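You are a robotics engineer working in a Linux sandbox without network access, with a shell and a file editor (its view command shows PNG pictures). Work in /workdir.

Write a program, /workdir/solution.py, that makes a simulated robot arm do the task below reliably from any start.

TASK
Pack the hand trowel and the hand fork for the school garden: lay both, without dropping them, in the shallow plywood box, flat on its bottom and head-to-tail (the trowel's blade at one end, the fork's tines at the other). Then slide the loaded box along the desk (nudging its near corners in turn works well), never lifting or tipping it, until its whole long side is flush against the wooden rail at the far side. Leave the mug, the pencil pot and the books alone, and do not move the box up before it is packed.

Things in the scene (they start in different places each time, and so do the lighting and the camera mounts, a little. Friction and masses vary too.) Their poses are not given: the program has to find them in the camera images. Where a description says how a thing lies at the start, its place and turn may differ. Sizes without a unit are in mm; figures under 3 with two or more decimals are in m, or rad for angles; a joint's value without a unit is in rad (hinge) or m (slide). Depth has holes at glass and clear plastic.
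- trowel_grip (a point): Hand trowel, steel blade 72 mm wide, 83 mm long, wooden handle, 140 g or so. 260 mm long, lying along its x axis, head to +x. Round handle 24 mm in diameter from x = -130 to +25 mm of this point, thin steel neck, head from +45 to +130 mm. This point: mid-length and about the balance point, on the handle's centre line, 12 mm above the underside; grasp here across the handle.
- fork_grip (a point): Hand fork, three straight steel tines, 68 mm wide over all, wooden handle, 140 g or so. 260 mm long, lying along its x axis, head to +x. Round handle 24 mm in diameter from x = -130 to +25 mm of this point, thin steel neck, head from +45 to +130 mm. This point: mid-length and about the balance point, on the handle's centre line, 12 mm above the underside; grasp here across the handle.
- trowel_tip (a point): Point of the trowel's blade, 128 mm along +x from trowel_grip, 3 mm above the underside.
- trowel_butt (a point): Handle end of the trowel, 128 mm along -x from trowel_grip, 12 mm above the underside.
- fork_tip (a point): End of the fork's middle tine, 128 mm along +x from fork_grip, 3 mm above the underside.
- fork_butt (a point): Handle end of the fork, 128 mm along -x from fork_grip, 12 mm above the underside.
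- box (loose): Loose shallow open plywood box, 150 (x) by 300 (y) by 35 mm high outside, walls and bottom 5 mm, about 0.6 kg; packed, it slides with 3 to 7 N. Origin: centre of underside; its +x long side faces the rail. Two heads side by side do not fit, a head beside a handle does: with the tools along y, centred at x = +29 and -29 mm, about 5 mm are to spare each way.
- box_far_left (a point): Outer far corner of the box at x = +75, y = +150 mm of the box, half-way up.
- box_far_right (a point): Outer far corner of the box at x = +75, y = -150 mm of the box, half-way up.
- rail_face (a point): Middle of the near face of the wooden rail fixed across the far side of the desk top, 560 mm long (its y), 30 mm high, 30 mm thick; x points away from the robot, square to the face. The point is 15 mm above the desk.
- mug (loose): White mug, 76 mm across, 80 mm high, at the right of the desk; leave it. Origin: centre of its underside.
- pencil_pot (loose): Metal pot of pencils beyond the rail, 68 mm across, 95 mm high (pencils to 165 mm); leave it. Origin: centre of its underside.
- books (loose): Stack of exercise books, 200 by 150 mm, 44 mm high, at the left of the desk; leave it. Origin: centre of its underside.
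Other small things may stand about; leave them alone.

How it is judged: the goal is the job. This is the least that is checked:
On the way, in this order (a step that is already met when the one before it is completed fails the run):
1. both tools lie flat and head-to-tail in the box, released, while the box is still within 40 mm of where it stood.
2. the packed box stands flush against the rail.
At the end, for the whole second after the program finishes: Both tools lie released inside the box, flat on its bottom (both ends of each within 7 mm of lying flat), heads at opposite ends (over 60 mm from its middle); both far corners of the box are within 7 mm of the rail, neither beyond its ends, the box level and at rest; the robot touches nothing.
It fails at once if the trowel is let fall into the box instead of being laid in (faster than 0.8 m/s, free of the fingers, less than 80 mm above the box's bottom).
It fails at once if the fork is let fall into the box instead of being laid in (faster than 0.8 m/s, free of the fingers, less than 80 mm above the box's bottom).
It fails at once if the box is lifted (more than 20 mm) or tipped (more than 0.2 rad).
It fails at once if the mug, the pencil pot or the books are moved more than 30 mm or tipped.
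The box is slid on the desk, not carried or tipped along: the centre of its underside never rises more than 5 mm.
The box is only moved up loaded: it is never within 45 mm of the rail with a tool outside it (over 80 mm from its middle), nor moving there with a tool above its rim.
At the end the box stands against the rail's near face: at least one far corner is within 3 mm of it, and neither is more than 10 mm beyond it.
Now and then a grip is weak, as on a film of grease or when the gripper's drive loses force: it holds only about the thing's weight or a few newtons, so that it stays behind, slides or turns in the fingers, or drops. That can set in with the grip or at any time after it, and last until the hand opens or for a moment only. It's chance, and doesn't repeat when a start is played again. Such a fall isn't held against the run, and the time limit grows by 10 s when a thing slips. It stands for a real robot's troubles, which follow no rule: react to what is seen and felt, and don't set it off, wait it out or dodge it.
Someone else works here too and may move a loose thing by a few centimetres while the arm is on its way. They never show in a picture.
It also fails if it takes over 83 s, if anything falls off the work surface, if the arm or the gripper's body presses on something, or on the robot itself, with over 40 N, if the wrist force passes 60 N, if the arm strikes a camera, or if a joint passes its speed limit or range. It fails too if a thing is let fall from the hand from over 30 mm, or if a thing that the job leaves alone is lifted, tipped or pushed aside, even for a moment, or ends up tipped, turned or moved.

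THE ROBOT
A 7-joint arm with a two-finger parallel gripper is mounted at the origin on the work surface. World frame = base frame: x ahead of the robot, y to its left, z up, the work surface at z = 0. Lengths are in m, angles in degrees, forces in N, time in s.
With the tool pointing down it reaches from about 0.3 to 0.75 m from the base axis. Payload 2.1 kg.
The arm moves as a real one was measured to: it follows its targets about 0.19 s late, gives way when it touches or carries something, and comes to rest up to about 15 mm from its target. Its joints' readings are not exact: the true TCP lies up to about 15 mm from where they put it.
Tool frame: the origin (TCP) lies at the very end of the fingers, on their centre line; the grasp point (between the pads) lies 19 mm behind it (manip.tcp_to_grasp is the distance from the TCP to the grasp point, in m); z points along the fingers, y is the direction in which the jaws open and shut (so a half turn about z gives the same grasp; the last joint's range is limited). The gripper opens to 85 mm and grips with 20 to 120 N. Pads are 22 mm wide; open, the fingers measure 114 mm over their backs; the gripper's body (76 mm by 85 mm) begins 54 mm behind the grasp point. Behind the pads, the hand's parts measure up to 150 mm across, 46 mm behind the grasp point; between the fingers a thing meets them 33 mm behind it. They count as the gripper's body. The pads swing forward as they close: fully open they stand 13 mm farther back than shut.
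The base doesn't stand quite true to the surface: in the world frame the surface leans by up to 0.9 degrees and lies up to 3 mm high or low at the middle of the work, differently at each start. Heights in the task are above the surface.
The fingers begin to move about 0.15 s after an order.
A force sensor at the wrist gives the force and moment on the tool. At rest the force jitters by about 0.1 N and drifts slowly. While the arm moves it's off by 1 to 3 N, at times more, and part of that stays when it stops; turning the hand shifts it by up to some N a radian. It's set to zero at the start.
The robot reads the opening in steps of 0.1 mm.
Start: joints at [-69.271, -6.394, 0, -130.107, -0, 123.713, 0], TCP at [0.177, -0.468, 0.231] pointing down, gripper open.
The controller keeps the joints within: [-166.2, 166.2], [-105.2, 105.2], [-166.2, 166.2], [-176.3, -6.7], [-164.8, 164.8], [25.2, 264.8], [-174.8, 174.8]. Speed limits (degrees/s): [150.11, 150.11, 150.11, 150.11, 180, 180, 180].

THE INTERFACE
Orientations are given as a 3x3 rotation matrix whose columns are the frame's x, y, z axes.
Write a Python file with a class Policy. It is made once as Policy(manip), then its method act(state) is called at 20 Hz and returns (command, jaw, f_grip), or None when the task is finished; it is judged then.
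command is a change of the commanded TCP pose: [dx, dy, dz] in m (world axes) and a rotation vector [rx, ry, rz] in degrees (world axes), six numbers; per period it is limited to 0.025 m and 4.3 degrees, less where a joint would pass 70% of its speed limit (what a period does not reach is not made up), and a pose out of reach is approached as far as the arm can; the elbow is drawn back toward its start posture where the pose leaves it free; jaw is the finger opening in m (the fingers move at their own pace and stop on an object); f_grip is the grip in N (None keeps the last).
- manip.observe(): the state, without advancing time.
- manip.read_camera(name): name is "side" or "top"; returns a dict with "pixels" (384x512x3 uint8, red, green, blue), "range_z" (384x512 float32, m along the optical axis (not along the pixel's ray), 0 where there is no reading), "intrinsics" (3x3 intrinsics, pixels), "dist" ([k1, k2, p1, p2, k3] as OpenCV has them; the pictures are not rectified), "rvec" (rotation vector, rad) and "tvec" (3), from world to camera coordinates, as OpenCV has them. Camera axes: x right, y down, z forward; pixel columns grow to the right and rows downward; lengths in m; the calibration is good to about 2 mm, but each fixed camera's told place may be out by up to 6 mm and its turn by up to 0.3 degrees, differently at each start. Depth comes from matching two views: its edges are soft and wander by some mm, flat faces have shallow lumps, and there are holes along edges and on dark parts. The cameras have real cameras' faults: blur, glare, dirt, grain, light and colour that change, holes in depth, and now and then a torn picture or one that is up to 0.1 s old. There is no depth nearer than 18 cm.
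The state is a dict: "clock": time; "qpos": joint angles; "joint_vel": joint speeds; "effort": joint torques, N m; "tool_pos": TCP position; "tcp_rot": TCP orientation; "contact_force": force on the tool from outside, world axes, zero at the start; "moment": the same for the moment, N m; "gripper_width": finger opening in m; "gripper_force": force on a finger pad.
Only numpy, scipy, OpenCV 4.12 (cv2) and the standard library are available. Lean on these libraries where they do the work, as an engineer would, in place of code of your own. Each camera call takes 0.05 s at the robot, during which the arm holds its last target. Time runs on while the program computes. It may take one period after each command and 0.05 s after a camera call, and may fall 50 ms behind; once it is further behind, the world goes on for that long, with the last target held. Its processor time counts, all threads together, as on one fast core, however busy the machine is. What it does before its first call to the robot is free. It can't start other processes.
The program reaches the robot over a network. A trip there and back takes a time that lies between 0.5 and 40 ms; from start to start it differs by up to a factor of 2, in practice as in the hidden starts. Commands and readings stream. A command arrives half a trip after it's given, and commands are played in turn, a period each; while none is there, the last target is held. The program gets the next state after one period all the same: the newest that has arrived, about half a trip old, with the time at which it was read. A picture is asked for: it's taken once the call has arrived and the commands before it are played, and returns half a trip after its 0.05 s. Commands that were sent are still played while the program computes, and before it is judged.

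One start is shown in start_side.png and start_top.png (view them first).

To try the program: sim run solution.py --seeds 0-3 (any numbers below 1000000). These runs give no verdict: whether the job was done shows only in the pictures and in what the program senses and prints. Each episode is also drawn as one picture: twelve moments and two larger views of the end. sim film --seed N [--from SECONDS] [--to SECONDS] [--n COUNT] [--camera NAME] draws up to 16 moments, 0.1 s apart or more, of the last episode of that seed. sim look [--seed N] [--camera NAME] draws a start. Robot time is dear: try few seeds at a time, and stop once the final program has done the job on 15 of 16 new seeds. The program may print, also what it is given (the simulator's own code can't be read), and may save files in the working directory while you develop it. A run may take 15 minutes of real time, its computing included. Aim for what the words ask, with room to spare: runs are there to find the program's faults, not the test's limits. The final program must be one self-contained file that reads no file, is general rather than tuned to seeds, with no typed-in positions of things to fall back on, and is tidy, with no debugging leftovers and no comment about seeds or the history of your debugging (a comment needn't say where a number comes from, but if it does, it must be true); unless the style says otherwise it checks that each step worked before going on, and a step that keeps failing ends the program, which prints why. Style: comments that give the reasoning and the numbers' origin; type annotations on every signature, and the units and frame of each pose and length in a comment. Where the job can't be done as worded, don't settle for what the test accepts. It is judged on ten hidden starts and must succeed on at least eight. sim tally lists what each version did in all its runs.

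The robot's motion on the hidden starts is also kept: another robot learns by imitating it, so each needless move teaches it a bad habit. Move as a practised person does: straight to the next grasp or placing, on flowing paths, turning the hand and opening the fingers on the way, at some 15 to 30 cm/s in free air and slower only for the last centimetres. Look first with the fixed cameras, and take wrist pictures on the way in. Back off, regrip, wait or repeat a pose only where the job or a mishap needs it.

View /workdir/start_side.png

View /workdir/start_top.png

```bash
cd /workdir; ls -la; sim --help; which python python3; python3 -c "import numpy,scipy,cv2;print(numpy.__version__,scipy.__version__,cv2.__version__)"; nproc; python3 -c "import matplotlib"
```

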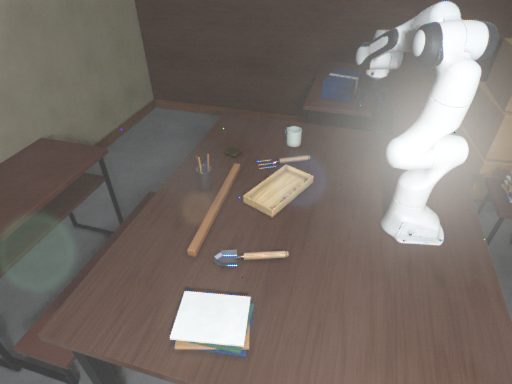

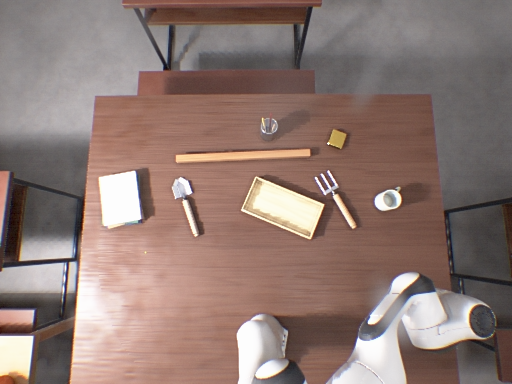

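```text
total 500
drwxr-xr-x  3 agent agent   4096 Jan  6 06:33 .
drwxr-xr-x 23 root  root    4096 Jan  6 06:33 ..
drwxr-xr-x  2 agent agent   4096 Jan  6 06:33 pics
-rw-r--r--  1 agent agent 237740 Jan  1  1970 start_side.png
-rw-r--r--  1 agent agent 256262 Jan  1  1970 start_top.png
usage: sim [-h] {run,look,film,tally} ...

positional arguments:
  {run,look,film,tally}

options:
  -h, --help            show this help message and exit
/bin/python
/bin/python3
2.3.5 1.16.1 4.12.0
4
Traceback (most recent call last):
  File "<string>", line 1, in <module>
    import matplotlib
ModuleNotFoundError: No module named 'matplotlib'
```

```bash
cd /workdir; for c in run look film tally; do sim $c --help; done; ls pics; sim tally
```

```text
usage: sim run [-h] [--seeds SEEDS] [--film] program

positional arguments:
  program

options:
  -h, --help     show this help message and exit
  --seeds SEEDS
  --film
usage: sim look [-h] [--seed SEED] [--camera CAMERA]

options:
  -h, --help       show this help message and exit
  --seed SEED
  --camera CAMERA
usage: sim film [-h] [--seed SEED] [--from START] [--to STOP] [--n N]
                [--camera CAMERA]

options:
  -h, --help       show this help message and exit
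  --seed SEED
  --from START
  --to STOP
  --n N
  --camera CAMERA
usage: sim tally [-h] [program]

positional arguments:
  program

options:
  -h, --help  show this help message and exit
no runs yet
```

```bash
cd /workdir; mkdir -p data; cat > cap.py <<'E'
import numpy as np, pickle, time, os, glob
class Policy:
    def __init__(s, m):
        s.m=m
        print([a for a in dir(m) if not a.startswith('_')], m.tcp_to_grasp)
    def act(s, st):
        fr={'top':[], 'side':[]}
        for i in range(4):
            for c in fr:
                fr[c].append(s.m.read_camera(c))
        print(st, s.m.observe()['clock'])
        n=len(glob.glob('/workdir/data/cap*.pkl'))
        pickle.dump((st,fr),open(f'/workdir/data/cap{n}.pkl','wb'))
        return None
E
time sim run cap.py --seeds 0-0; ls data pics
```

```text
seed 0: ran (1.92 s)
  peaks (forces smoothed over 0.04 s; joint_speed as a share of its limit): {'wrist_N': 0.06, 'joint_speed': 0.0}
  printed:
    ['PlanningError', 'observe', 'read_camera', 'tcp_to_grasp'] 0.0187
    {'clock': 0.0, 'qpos': array([-6.92713229e+01, -6.39861370e+00,  2.49988227e-03, -1.30130879e+02,
            4.12216744e-06,  1.23710527e+02,  1.36014789e-03]), 'joint_vel': array([-0.08530785, -0.04461821, -0.06028088, -0.01406002,  0.04849901,
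            0.10473154,  0.02584066]), 'effort': array([ -0.08311567, -26.59744617,  -0.19471301,  22.95304843,
             0.66725599,   2.40067958,   0.02800236]), 'tool_pos': array([ 0.17693   , -0.46746397,  0.23116265]), 'tcp_rot': array([[ 3.53961284e-01, -9.35260066e-01, -1.38791946e-04],
           [-9.35259999e-01, -3.53961311e-01,  3.53131586e-04],
           [-3.79396849e-04,  4.81164530e-06, -9.99999928e-01]]), 'contact_force': array([0., 0., 0.]), 'moment': array([-0.00135259, -0.0008749 , -0.00203451]), 'gripper_force': 0.0, 'gripper_width': 0.085436} 0.6167
1 run
data:
cap0.pkl

pics:

real	0m10.550s
user	0m0.034s
sys	0m0.012s
```

```bash
cd /workdir; sed -i 's/print(st, s.m/print(s.m/; /dir(m)/d' cap.py; time sim run cap.py --seeds 1-7; ls data pics
cat > v.py <<'E'
import pickle,numpy as np,cv2,glob
np.set_printoptions(precision=4,suppress=True)
ims=[]
for n in range(8):
    st,fr=pickle.load(open(f'data/cap{n}.pkl','rb'))
    for c in fr:
        f=fr[c][0]
        R=cv2.Rodrigues(np.array(f['rvec']))[0]
        print(n,c,np.array(f['intrinsics']).ravel()[[0,4,2,5]],f['dist'],-R.T@np.ravel(f['tvec']))
    ims.append(fr['top'][0]['pixels'][...,::-1])
cv2.imwrite('pics/tops.png',np.vstack([np.hstack([cv2.resize(i[70:290,70:450],None,fx=2,fy=2) for i in ims[k:k+2]]) for k in range(0,8,2)]))
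E
python v.py
```

```text
seed 1: ran (1.93 s)
  peaks (forces smoothed over 0.04 s; joint_speed as a share of its limit): {'wrist_N': 0.04, 'joint_speed': 0.0}
  printed:
    0.625
seed 2: ran (1.92 s)
  peaks (forces smoothed over 0.04 s; joint_speed as a share of its limit): {'wrist_N': 0.05, 'joint_speed': 0.0}
  printed:
    0.6167
seed 3: ran (1.88 s)
  peaks (forces smoothed over 0.04 s; joint_speed as a share of its limit): {'wrist_N': 0.07, 'joint_speed': 0.0}
  printed:
    0.575
seed 4: ran (1.92 s)
  peaks (forces smoothed over 0.04 s; joint_speed as a share of its limit): {'wrist_N': 0.05, 'joint_speed': 0.0}
  printed:
    0.6083
seed 5: ran (1.87 s)
  peaks (forces smoothed over 0.04 s; joint_speed as a share of its limit): {'wrist_N': 0.04, 'joint_speed': 0.0}
  printed:
    0.5667
seed 6: ran (1.88 s)
  peaks (forces smoothed over 0.04 s; joint_speed as a share of its limit): {'wrist_N': 0.04, 'joint_speed': 0.0}
  printed:
    0.575
seed 7: ran (1.86 s)
  peaks (forces smoothed over 0.04 s; joint_speed as a share of its limit): {'wrist_N': 0.04, 'joint_speed': 0.0}
  printed:
    0.55
7 run
data:
cap0.pkl
cap1.pkl
cap2.pkl
cap3.pkl
cap4.pkl
cap5.pkl
cap6.pkl
cap7.pkl

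pics:
0 top [314.256 313.776 257.388 194.5  ] [-0.0536  0.0599  0.0004  0.0013 -0.0205] [ 0.3274 -0.0061  1.2728]
0 side [347.74  347.74  256.54  192.328] [0. 0. 0. 0. 0.] [0.2427 1.0504 0.9177]
1 top [314.256 313.776 257.388 194.5  ] [-0.0536  0.0599  0.0004  0.0013 -0.0205] [0.3227 0.0059 1.298 ]
1 side [347.74  347.74  256.54  192.328] [0. 0. 0. 0. 0.] [0.2652 1.0469 0.9389]
2 top [314.256 313.776 257.388 194.5  ] [-0.0536  0.0599  0.0004  0.0013 -0.0205] [0.3148 0.0097 1.2917]
2 side [347.74  347.74  256.54  192.328] [0. 0. 0. 0. 0.] [0.2085 1.0779 0.9042]
3 top [314.256 313.776 257.388 194.5  ] [-0.0536  0.0599  0.0004  0.0013 -0.0205] [0.3248 0.0159 1.2947]
3 side [347.74  347.74  256.54  192.328] [0. 0. 0. 0. 0.] [0.2531 1.0734 0.9245]
4 top [314.256 313.776 257.388 194.5  ] [-0.0536  0.0599  0.0004  0.0013 -0.0205] [0.3165 0.0178 1.2977]
4 side [347.74  347.74  256.54  192.328] [0. 0. 0. 0. 0.] [0.2362 1.0659 0.9535]
5 top [314.256 313.776 257.388 194.5  ] [-0.0536  0.0599  0.0004  0.0013 -0.0205] [ 0.3611 -0.0032  1.2885]
5 side [347.74  347.74  256.54  192.328] [0. 0. 0. 0. 0.] [0.2525 1.0576 0.9281]
6 top [314.256 313.776 257.388 194.5  ] [-0.0536  0.0599  0.0004  0.0013 -0.0205] [0.3208 0.0095 1.2809]
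6 side [347.74  347.74  256.54  192.328] [0. 0. 0. 0. 0.] [0.2243 1.0581 0.9385]
7 top [314.256 313.776 257.388 194.5  ] [-0.0536  0.0599  0.0004  0.0013 -0.0205] [ 0.2988 -0.0096  1.2741]
7 side [347.74  347.74  256.54  192.328] [0. 0. 0. 0. 0.] [0.2182 1.043  0.9377]

real	0m21.160s
user	0m0.027s
sys	0m0.009s
```

View /workdir/pics/tops.png

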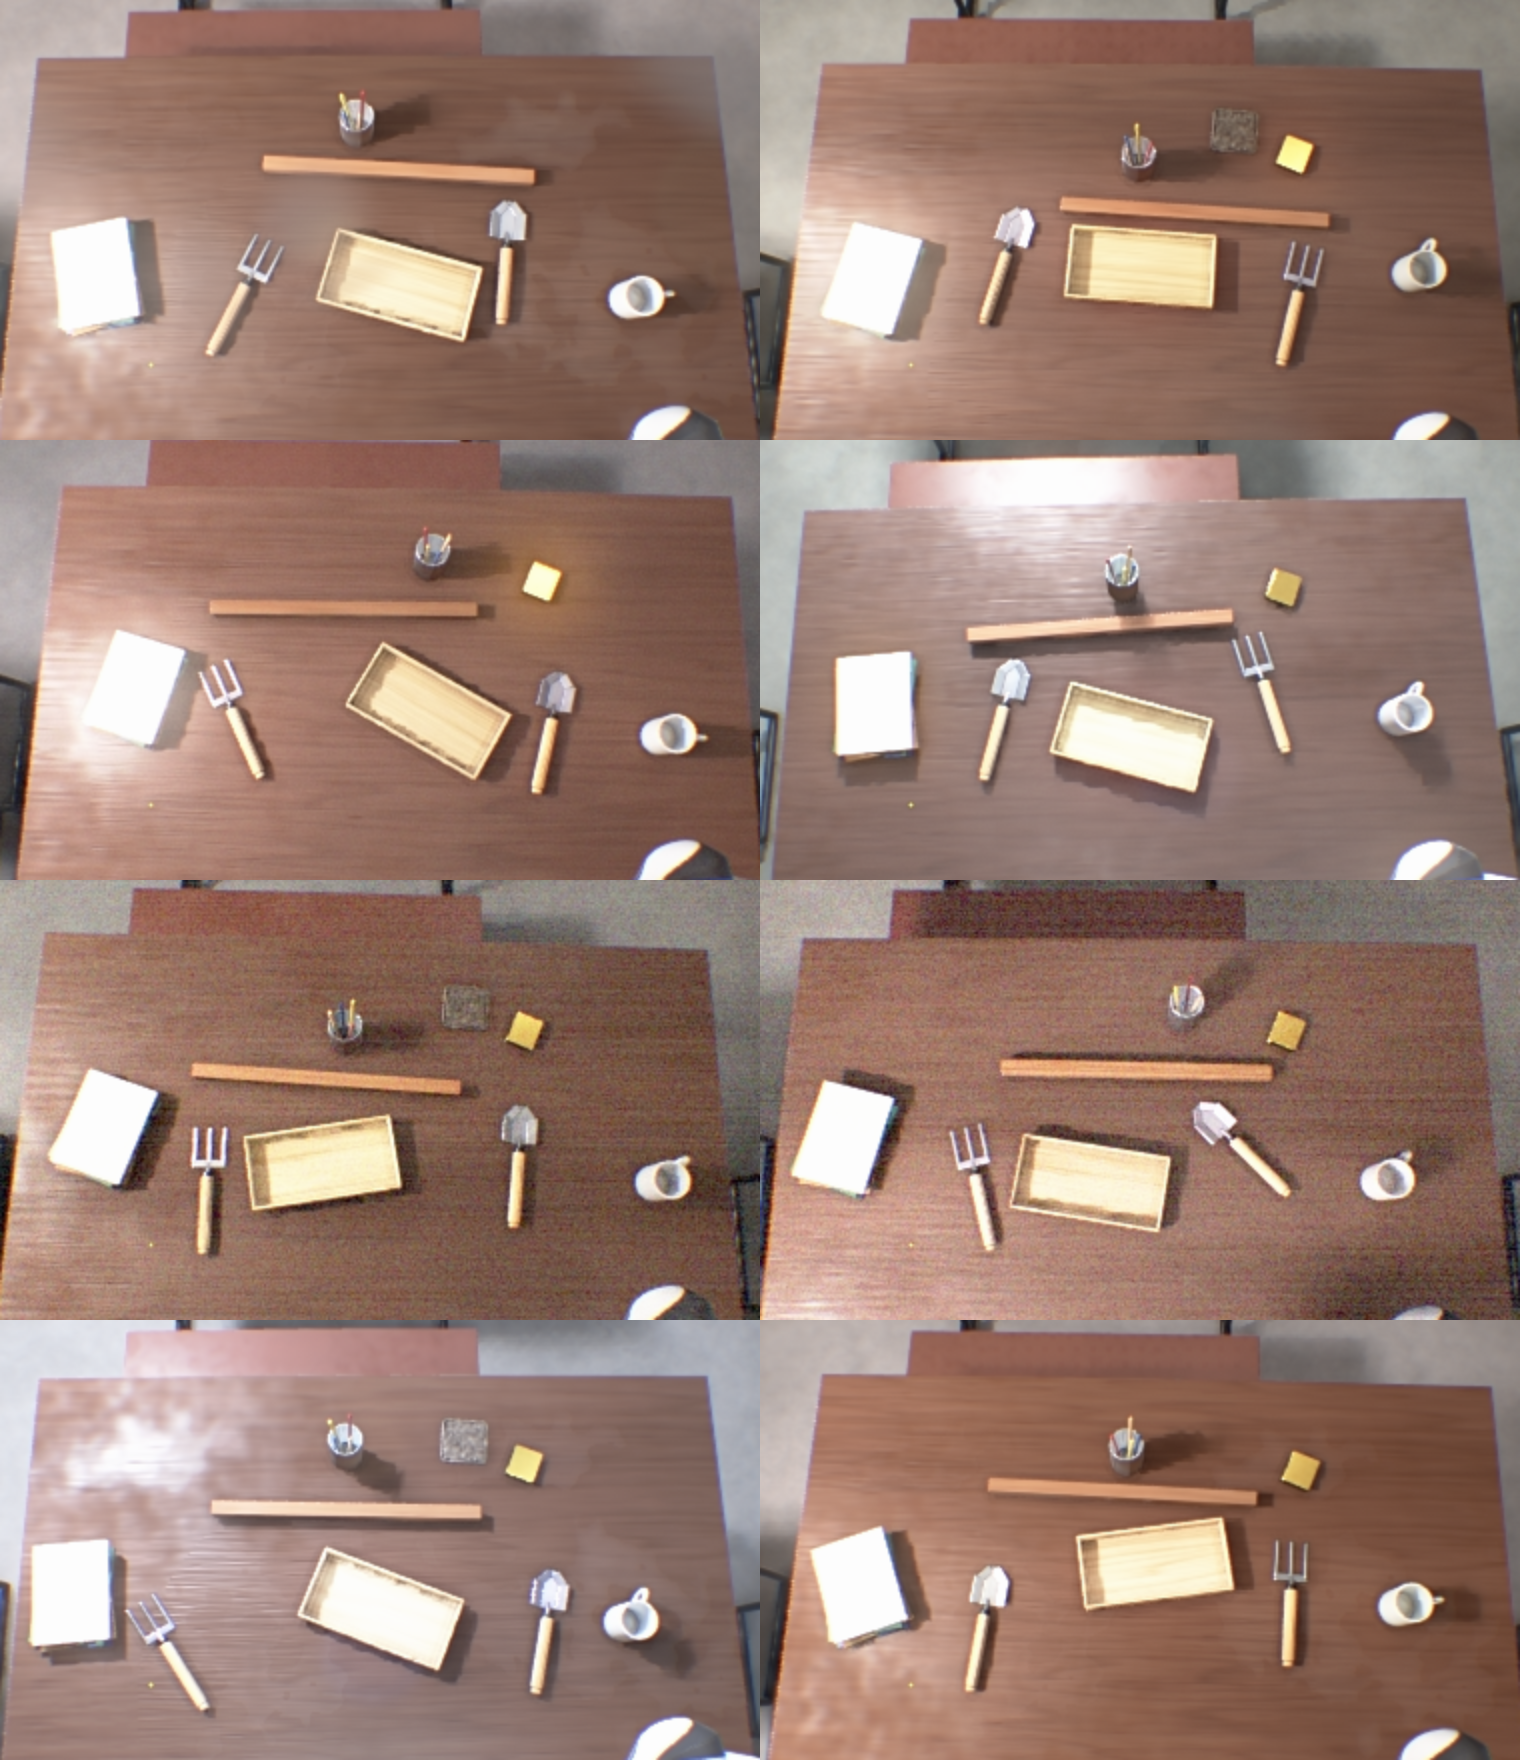

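```bash
cd /workdir; cat > v2.py <<'E'
import pickle,numpy as np,cv2,glob
np.set_printoptions(precision=4,suppress=True)
def cloud(f):
    K=np.array(f['intrinsics']);d=np.array(f['dist'])
    u,v=np.meshgrid(np.arange(512),np.arange(384))
    n=cv2.undistortPoints(np.stack([u,v],-1).reshape(-1,1,2).astype(np.float64),K,d).reshape(384,512,2)
    z=f['range_z'];P=np.dstack([n*z[...,None],z])
    R=cv2.Rodrigues(np.array(f['rvec']))[0]
    return (P-np.ravel(f['tvec']))@R, z>0
rows=[]
for n in [0,3,5]:
    st,fr=pickle.load(open(f'data/cap{n}.pkl','rb'))
    row=[]
    for c in fr:
        W,ok=cloud(fr[c][0])
        m=ok&(W[...,0]>.25)&(W[...,0]<.85)&(abs(W[...,1])<.6)&(abs(W[...,2])<.03)
        for it in range(5):
            A=np.c_[W[m][:,:2]-[.5,0],np.ones(m.sum())]
            p=np.linalg.lstsq(A,W[m][:,2],rcond=None)[0]
            h=W[...,2]-((W[...,:2]-[.5,0])@p[:2]+p[2])
            s=h[m].std(); m&=abs(h)<2.5*s
        print(n,c,p,s)
        im=cv2.applyColorMap(np.clip((h+.01)/.06*255,0,255).astype(np.uint8),cv2.COLORMAP_TURBO);im[~ok]=0
        row.append(cv2.resize(im[100:280,130:400] if c=='top' else im[120:300,110:380],None,fx=3,fy=3,interpolation=0))
    rows.append(np.hstack(row))
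cv2.imwrite('pics/d.png',np.vstack(rows))
ims=[pickle.load(open(f'data/cap{n}.pkl','rb'))[1]['side'][0]['pixels'][120:310,130:380,::-1] for n in range(6)]
cv2.imwrite('pics/sides.png',np.vstack([np.hstack([cv2.resize(i,None,fx=3,fy=3,interpolation=2) for i in ims[k:k+2]]) for k in range(0,6,2)]))
E
python v2.py
```

View /workdir/pics/d.png

View /workdir/pics/sides.png

```text
0 top [-0.001   0.0098  0.0009] 0.0031852072382663023
0 side [-0.0055  0.0105 -0.0042] 0.003110771847397167
3 top [-0.0153  0.0035  0.0057] 0.003233801857249171
3 side [-0.0144 -0.0036 -0.0039] 0.003370384889355613
5 top [-0.0104  0.0005  0.0089] 0.0031787589187017963
5 side [-0.0075  0.0015  0.0029] 0.0033071287199542324
```

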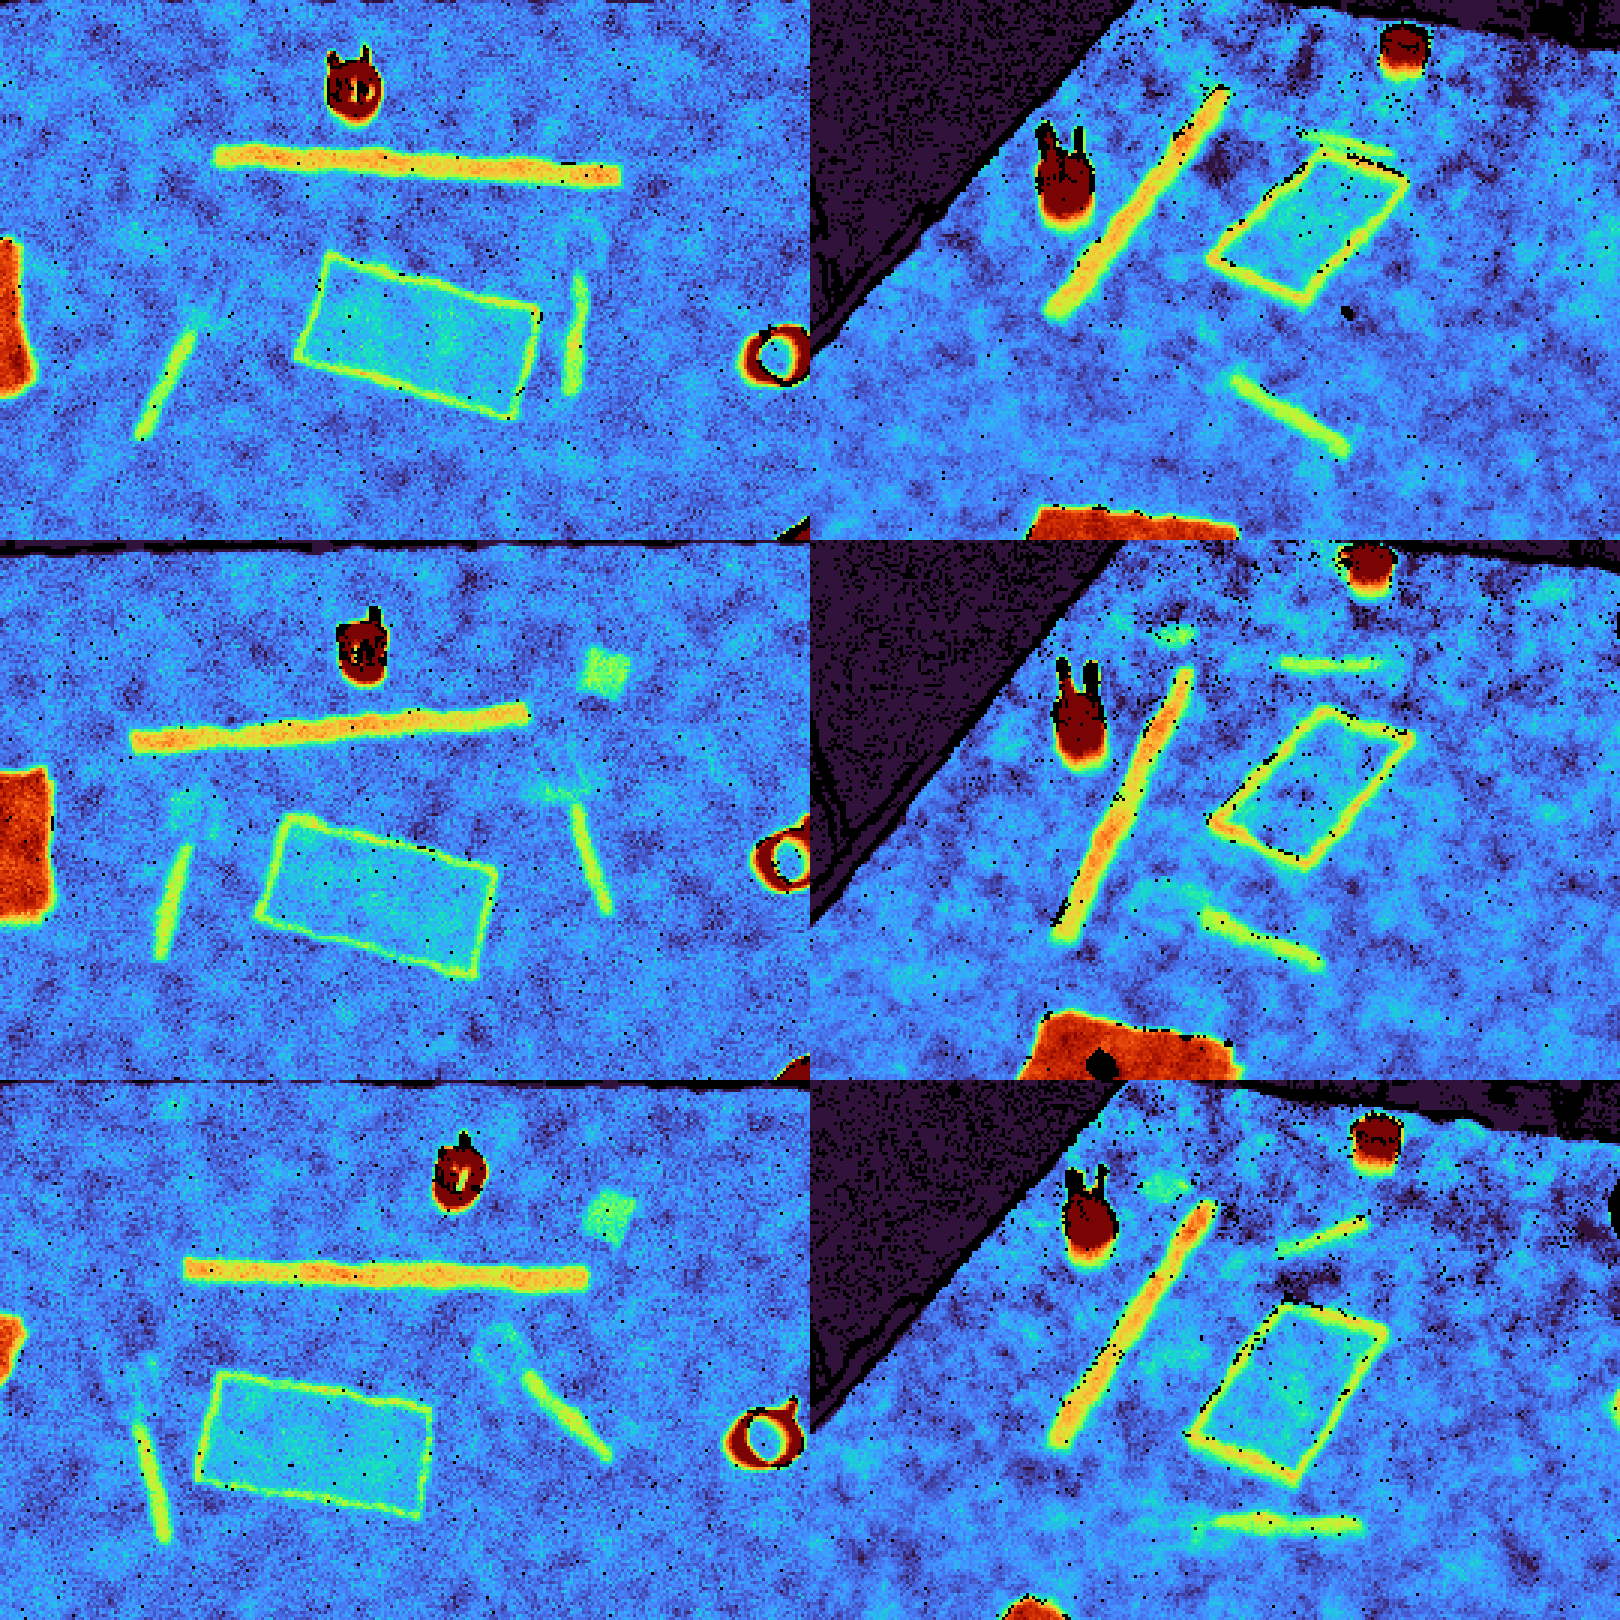

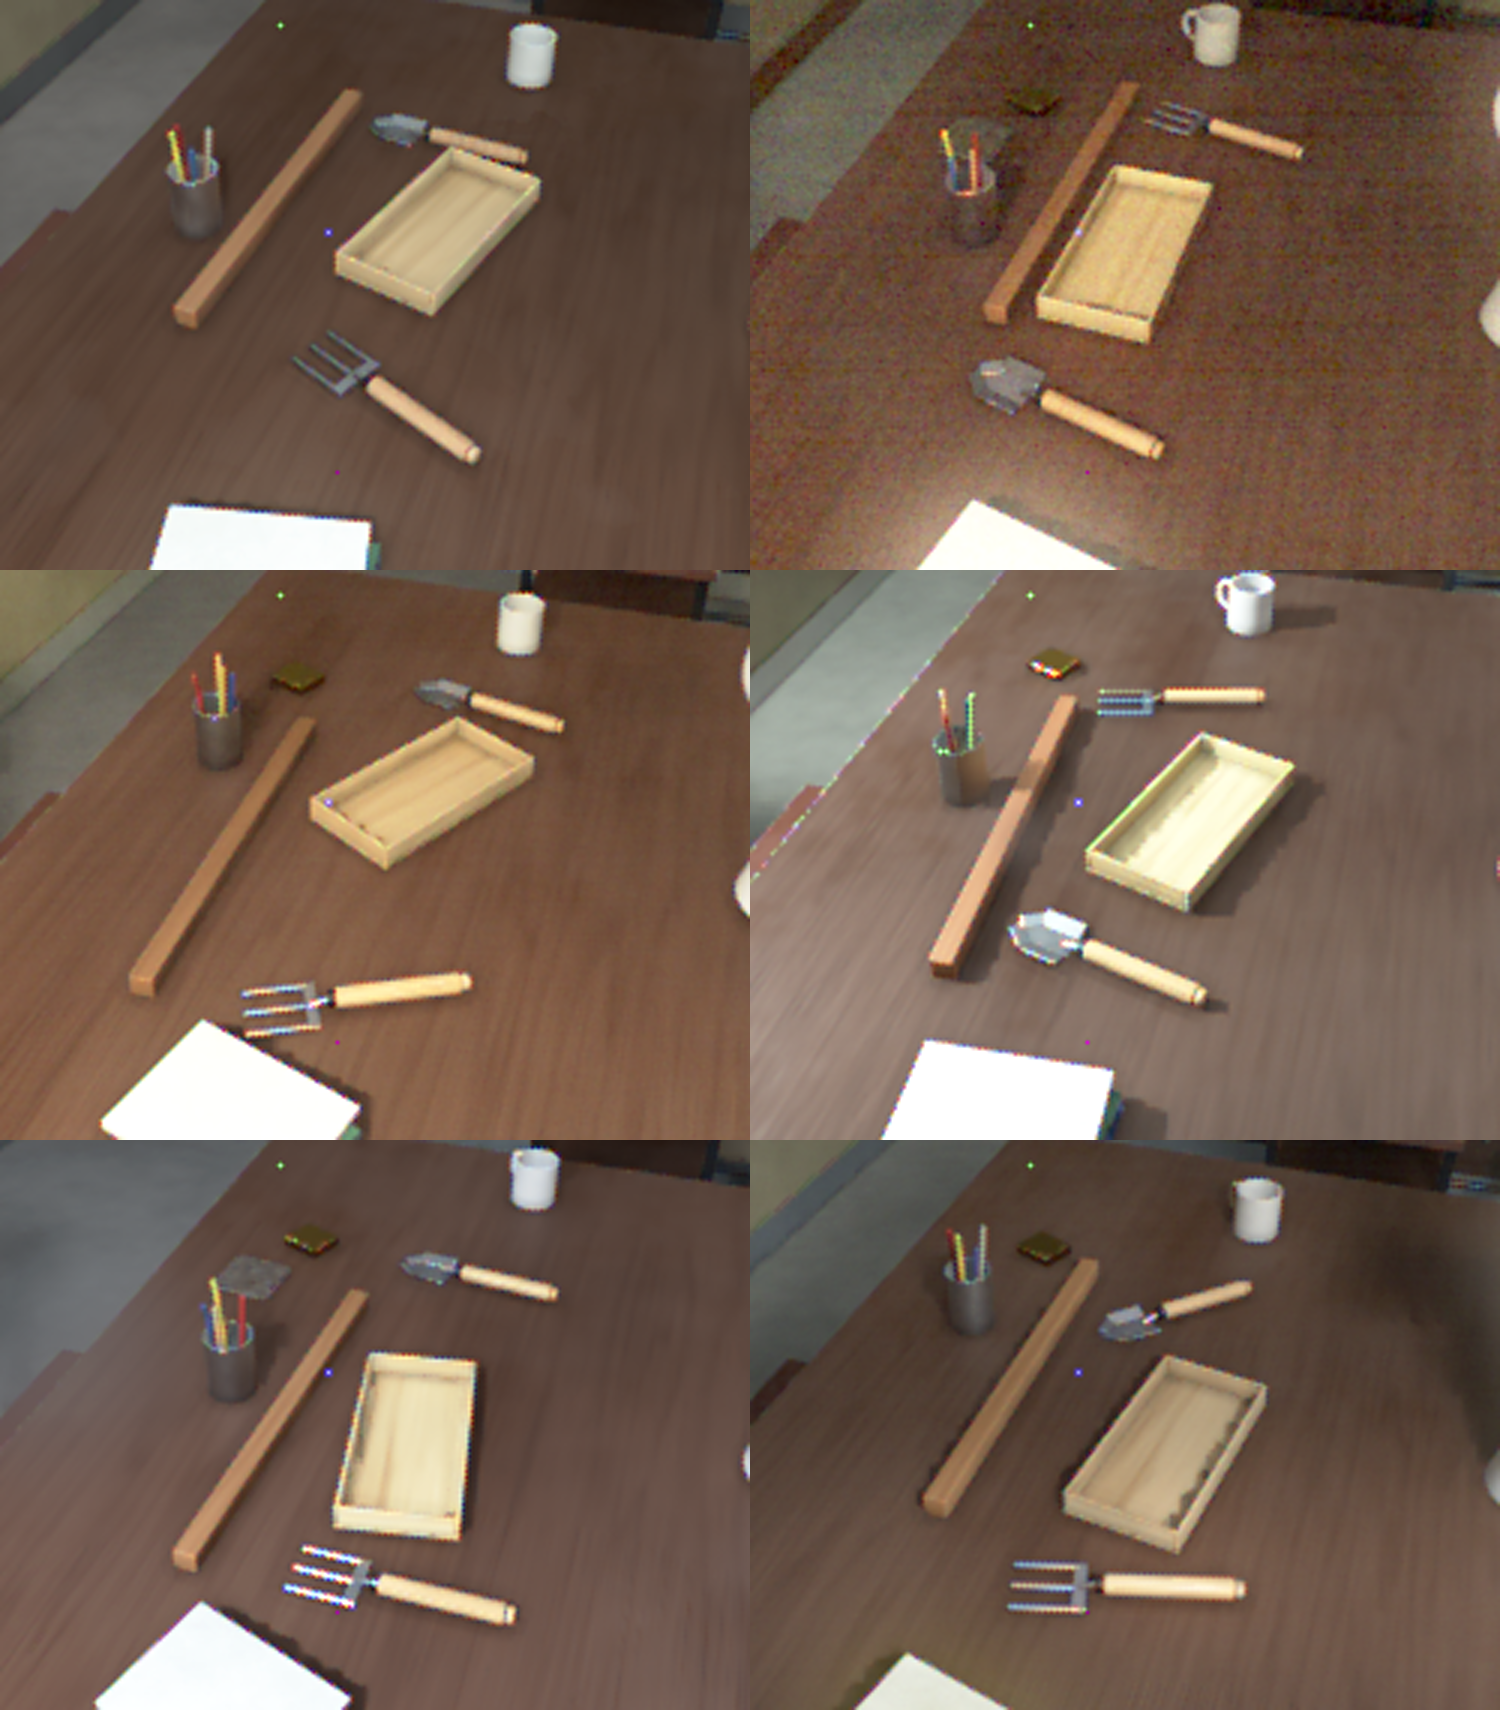

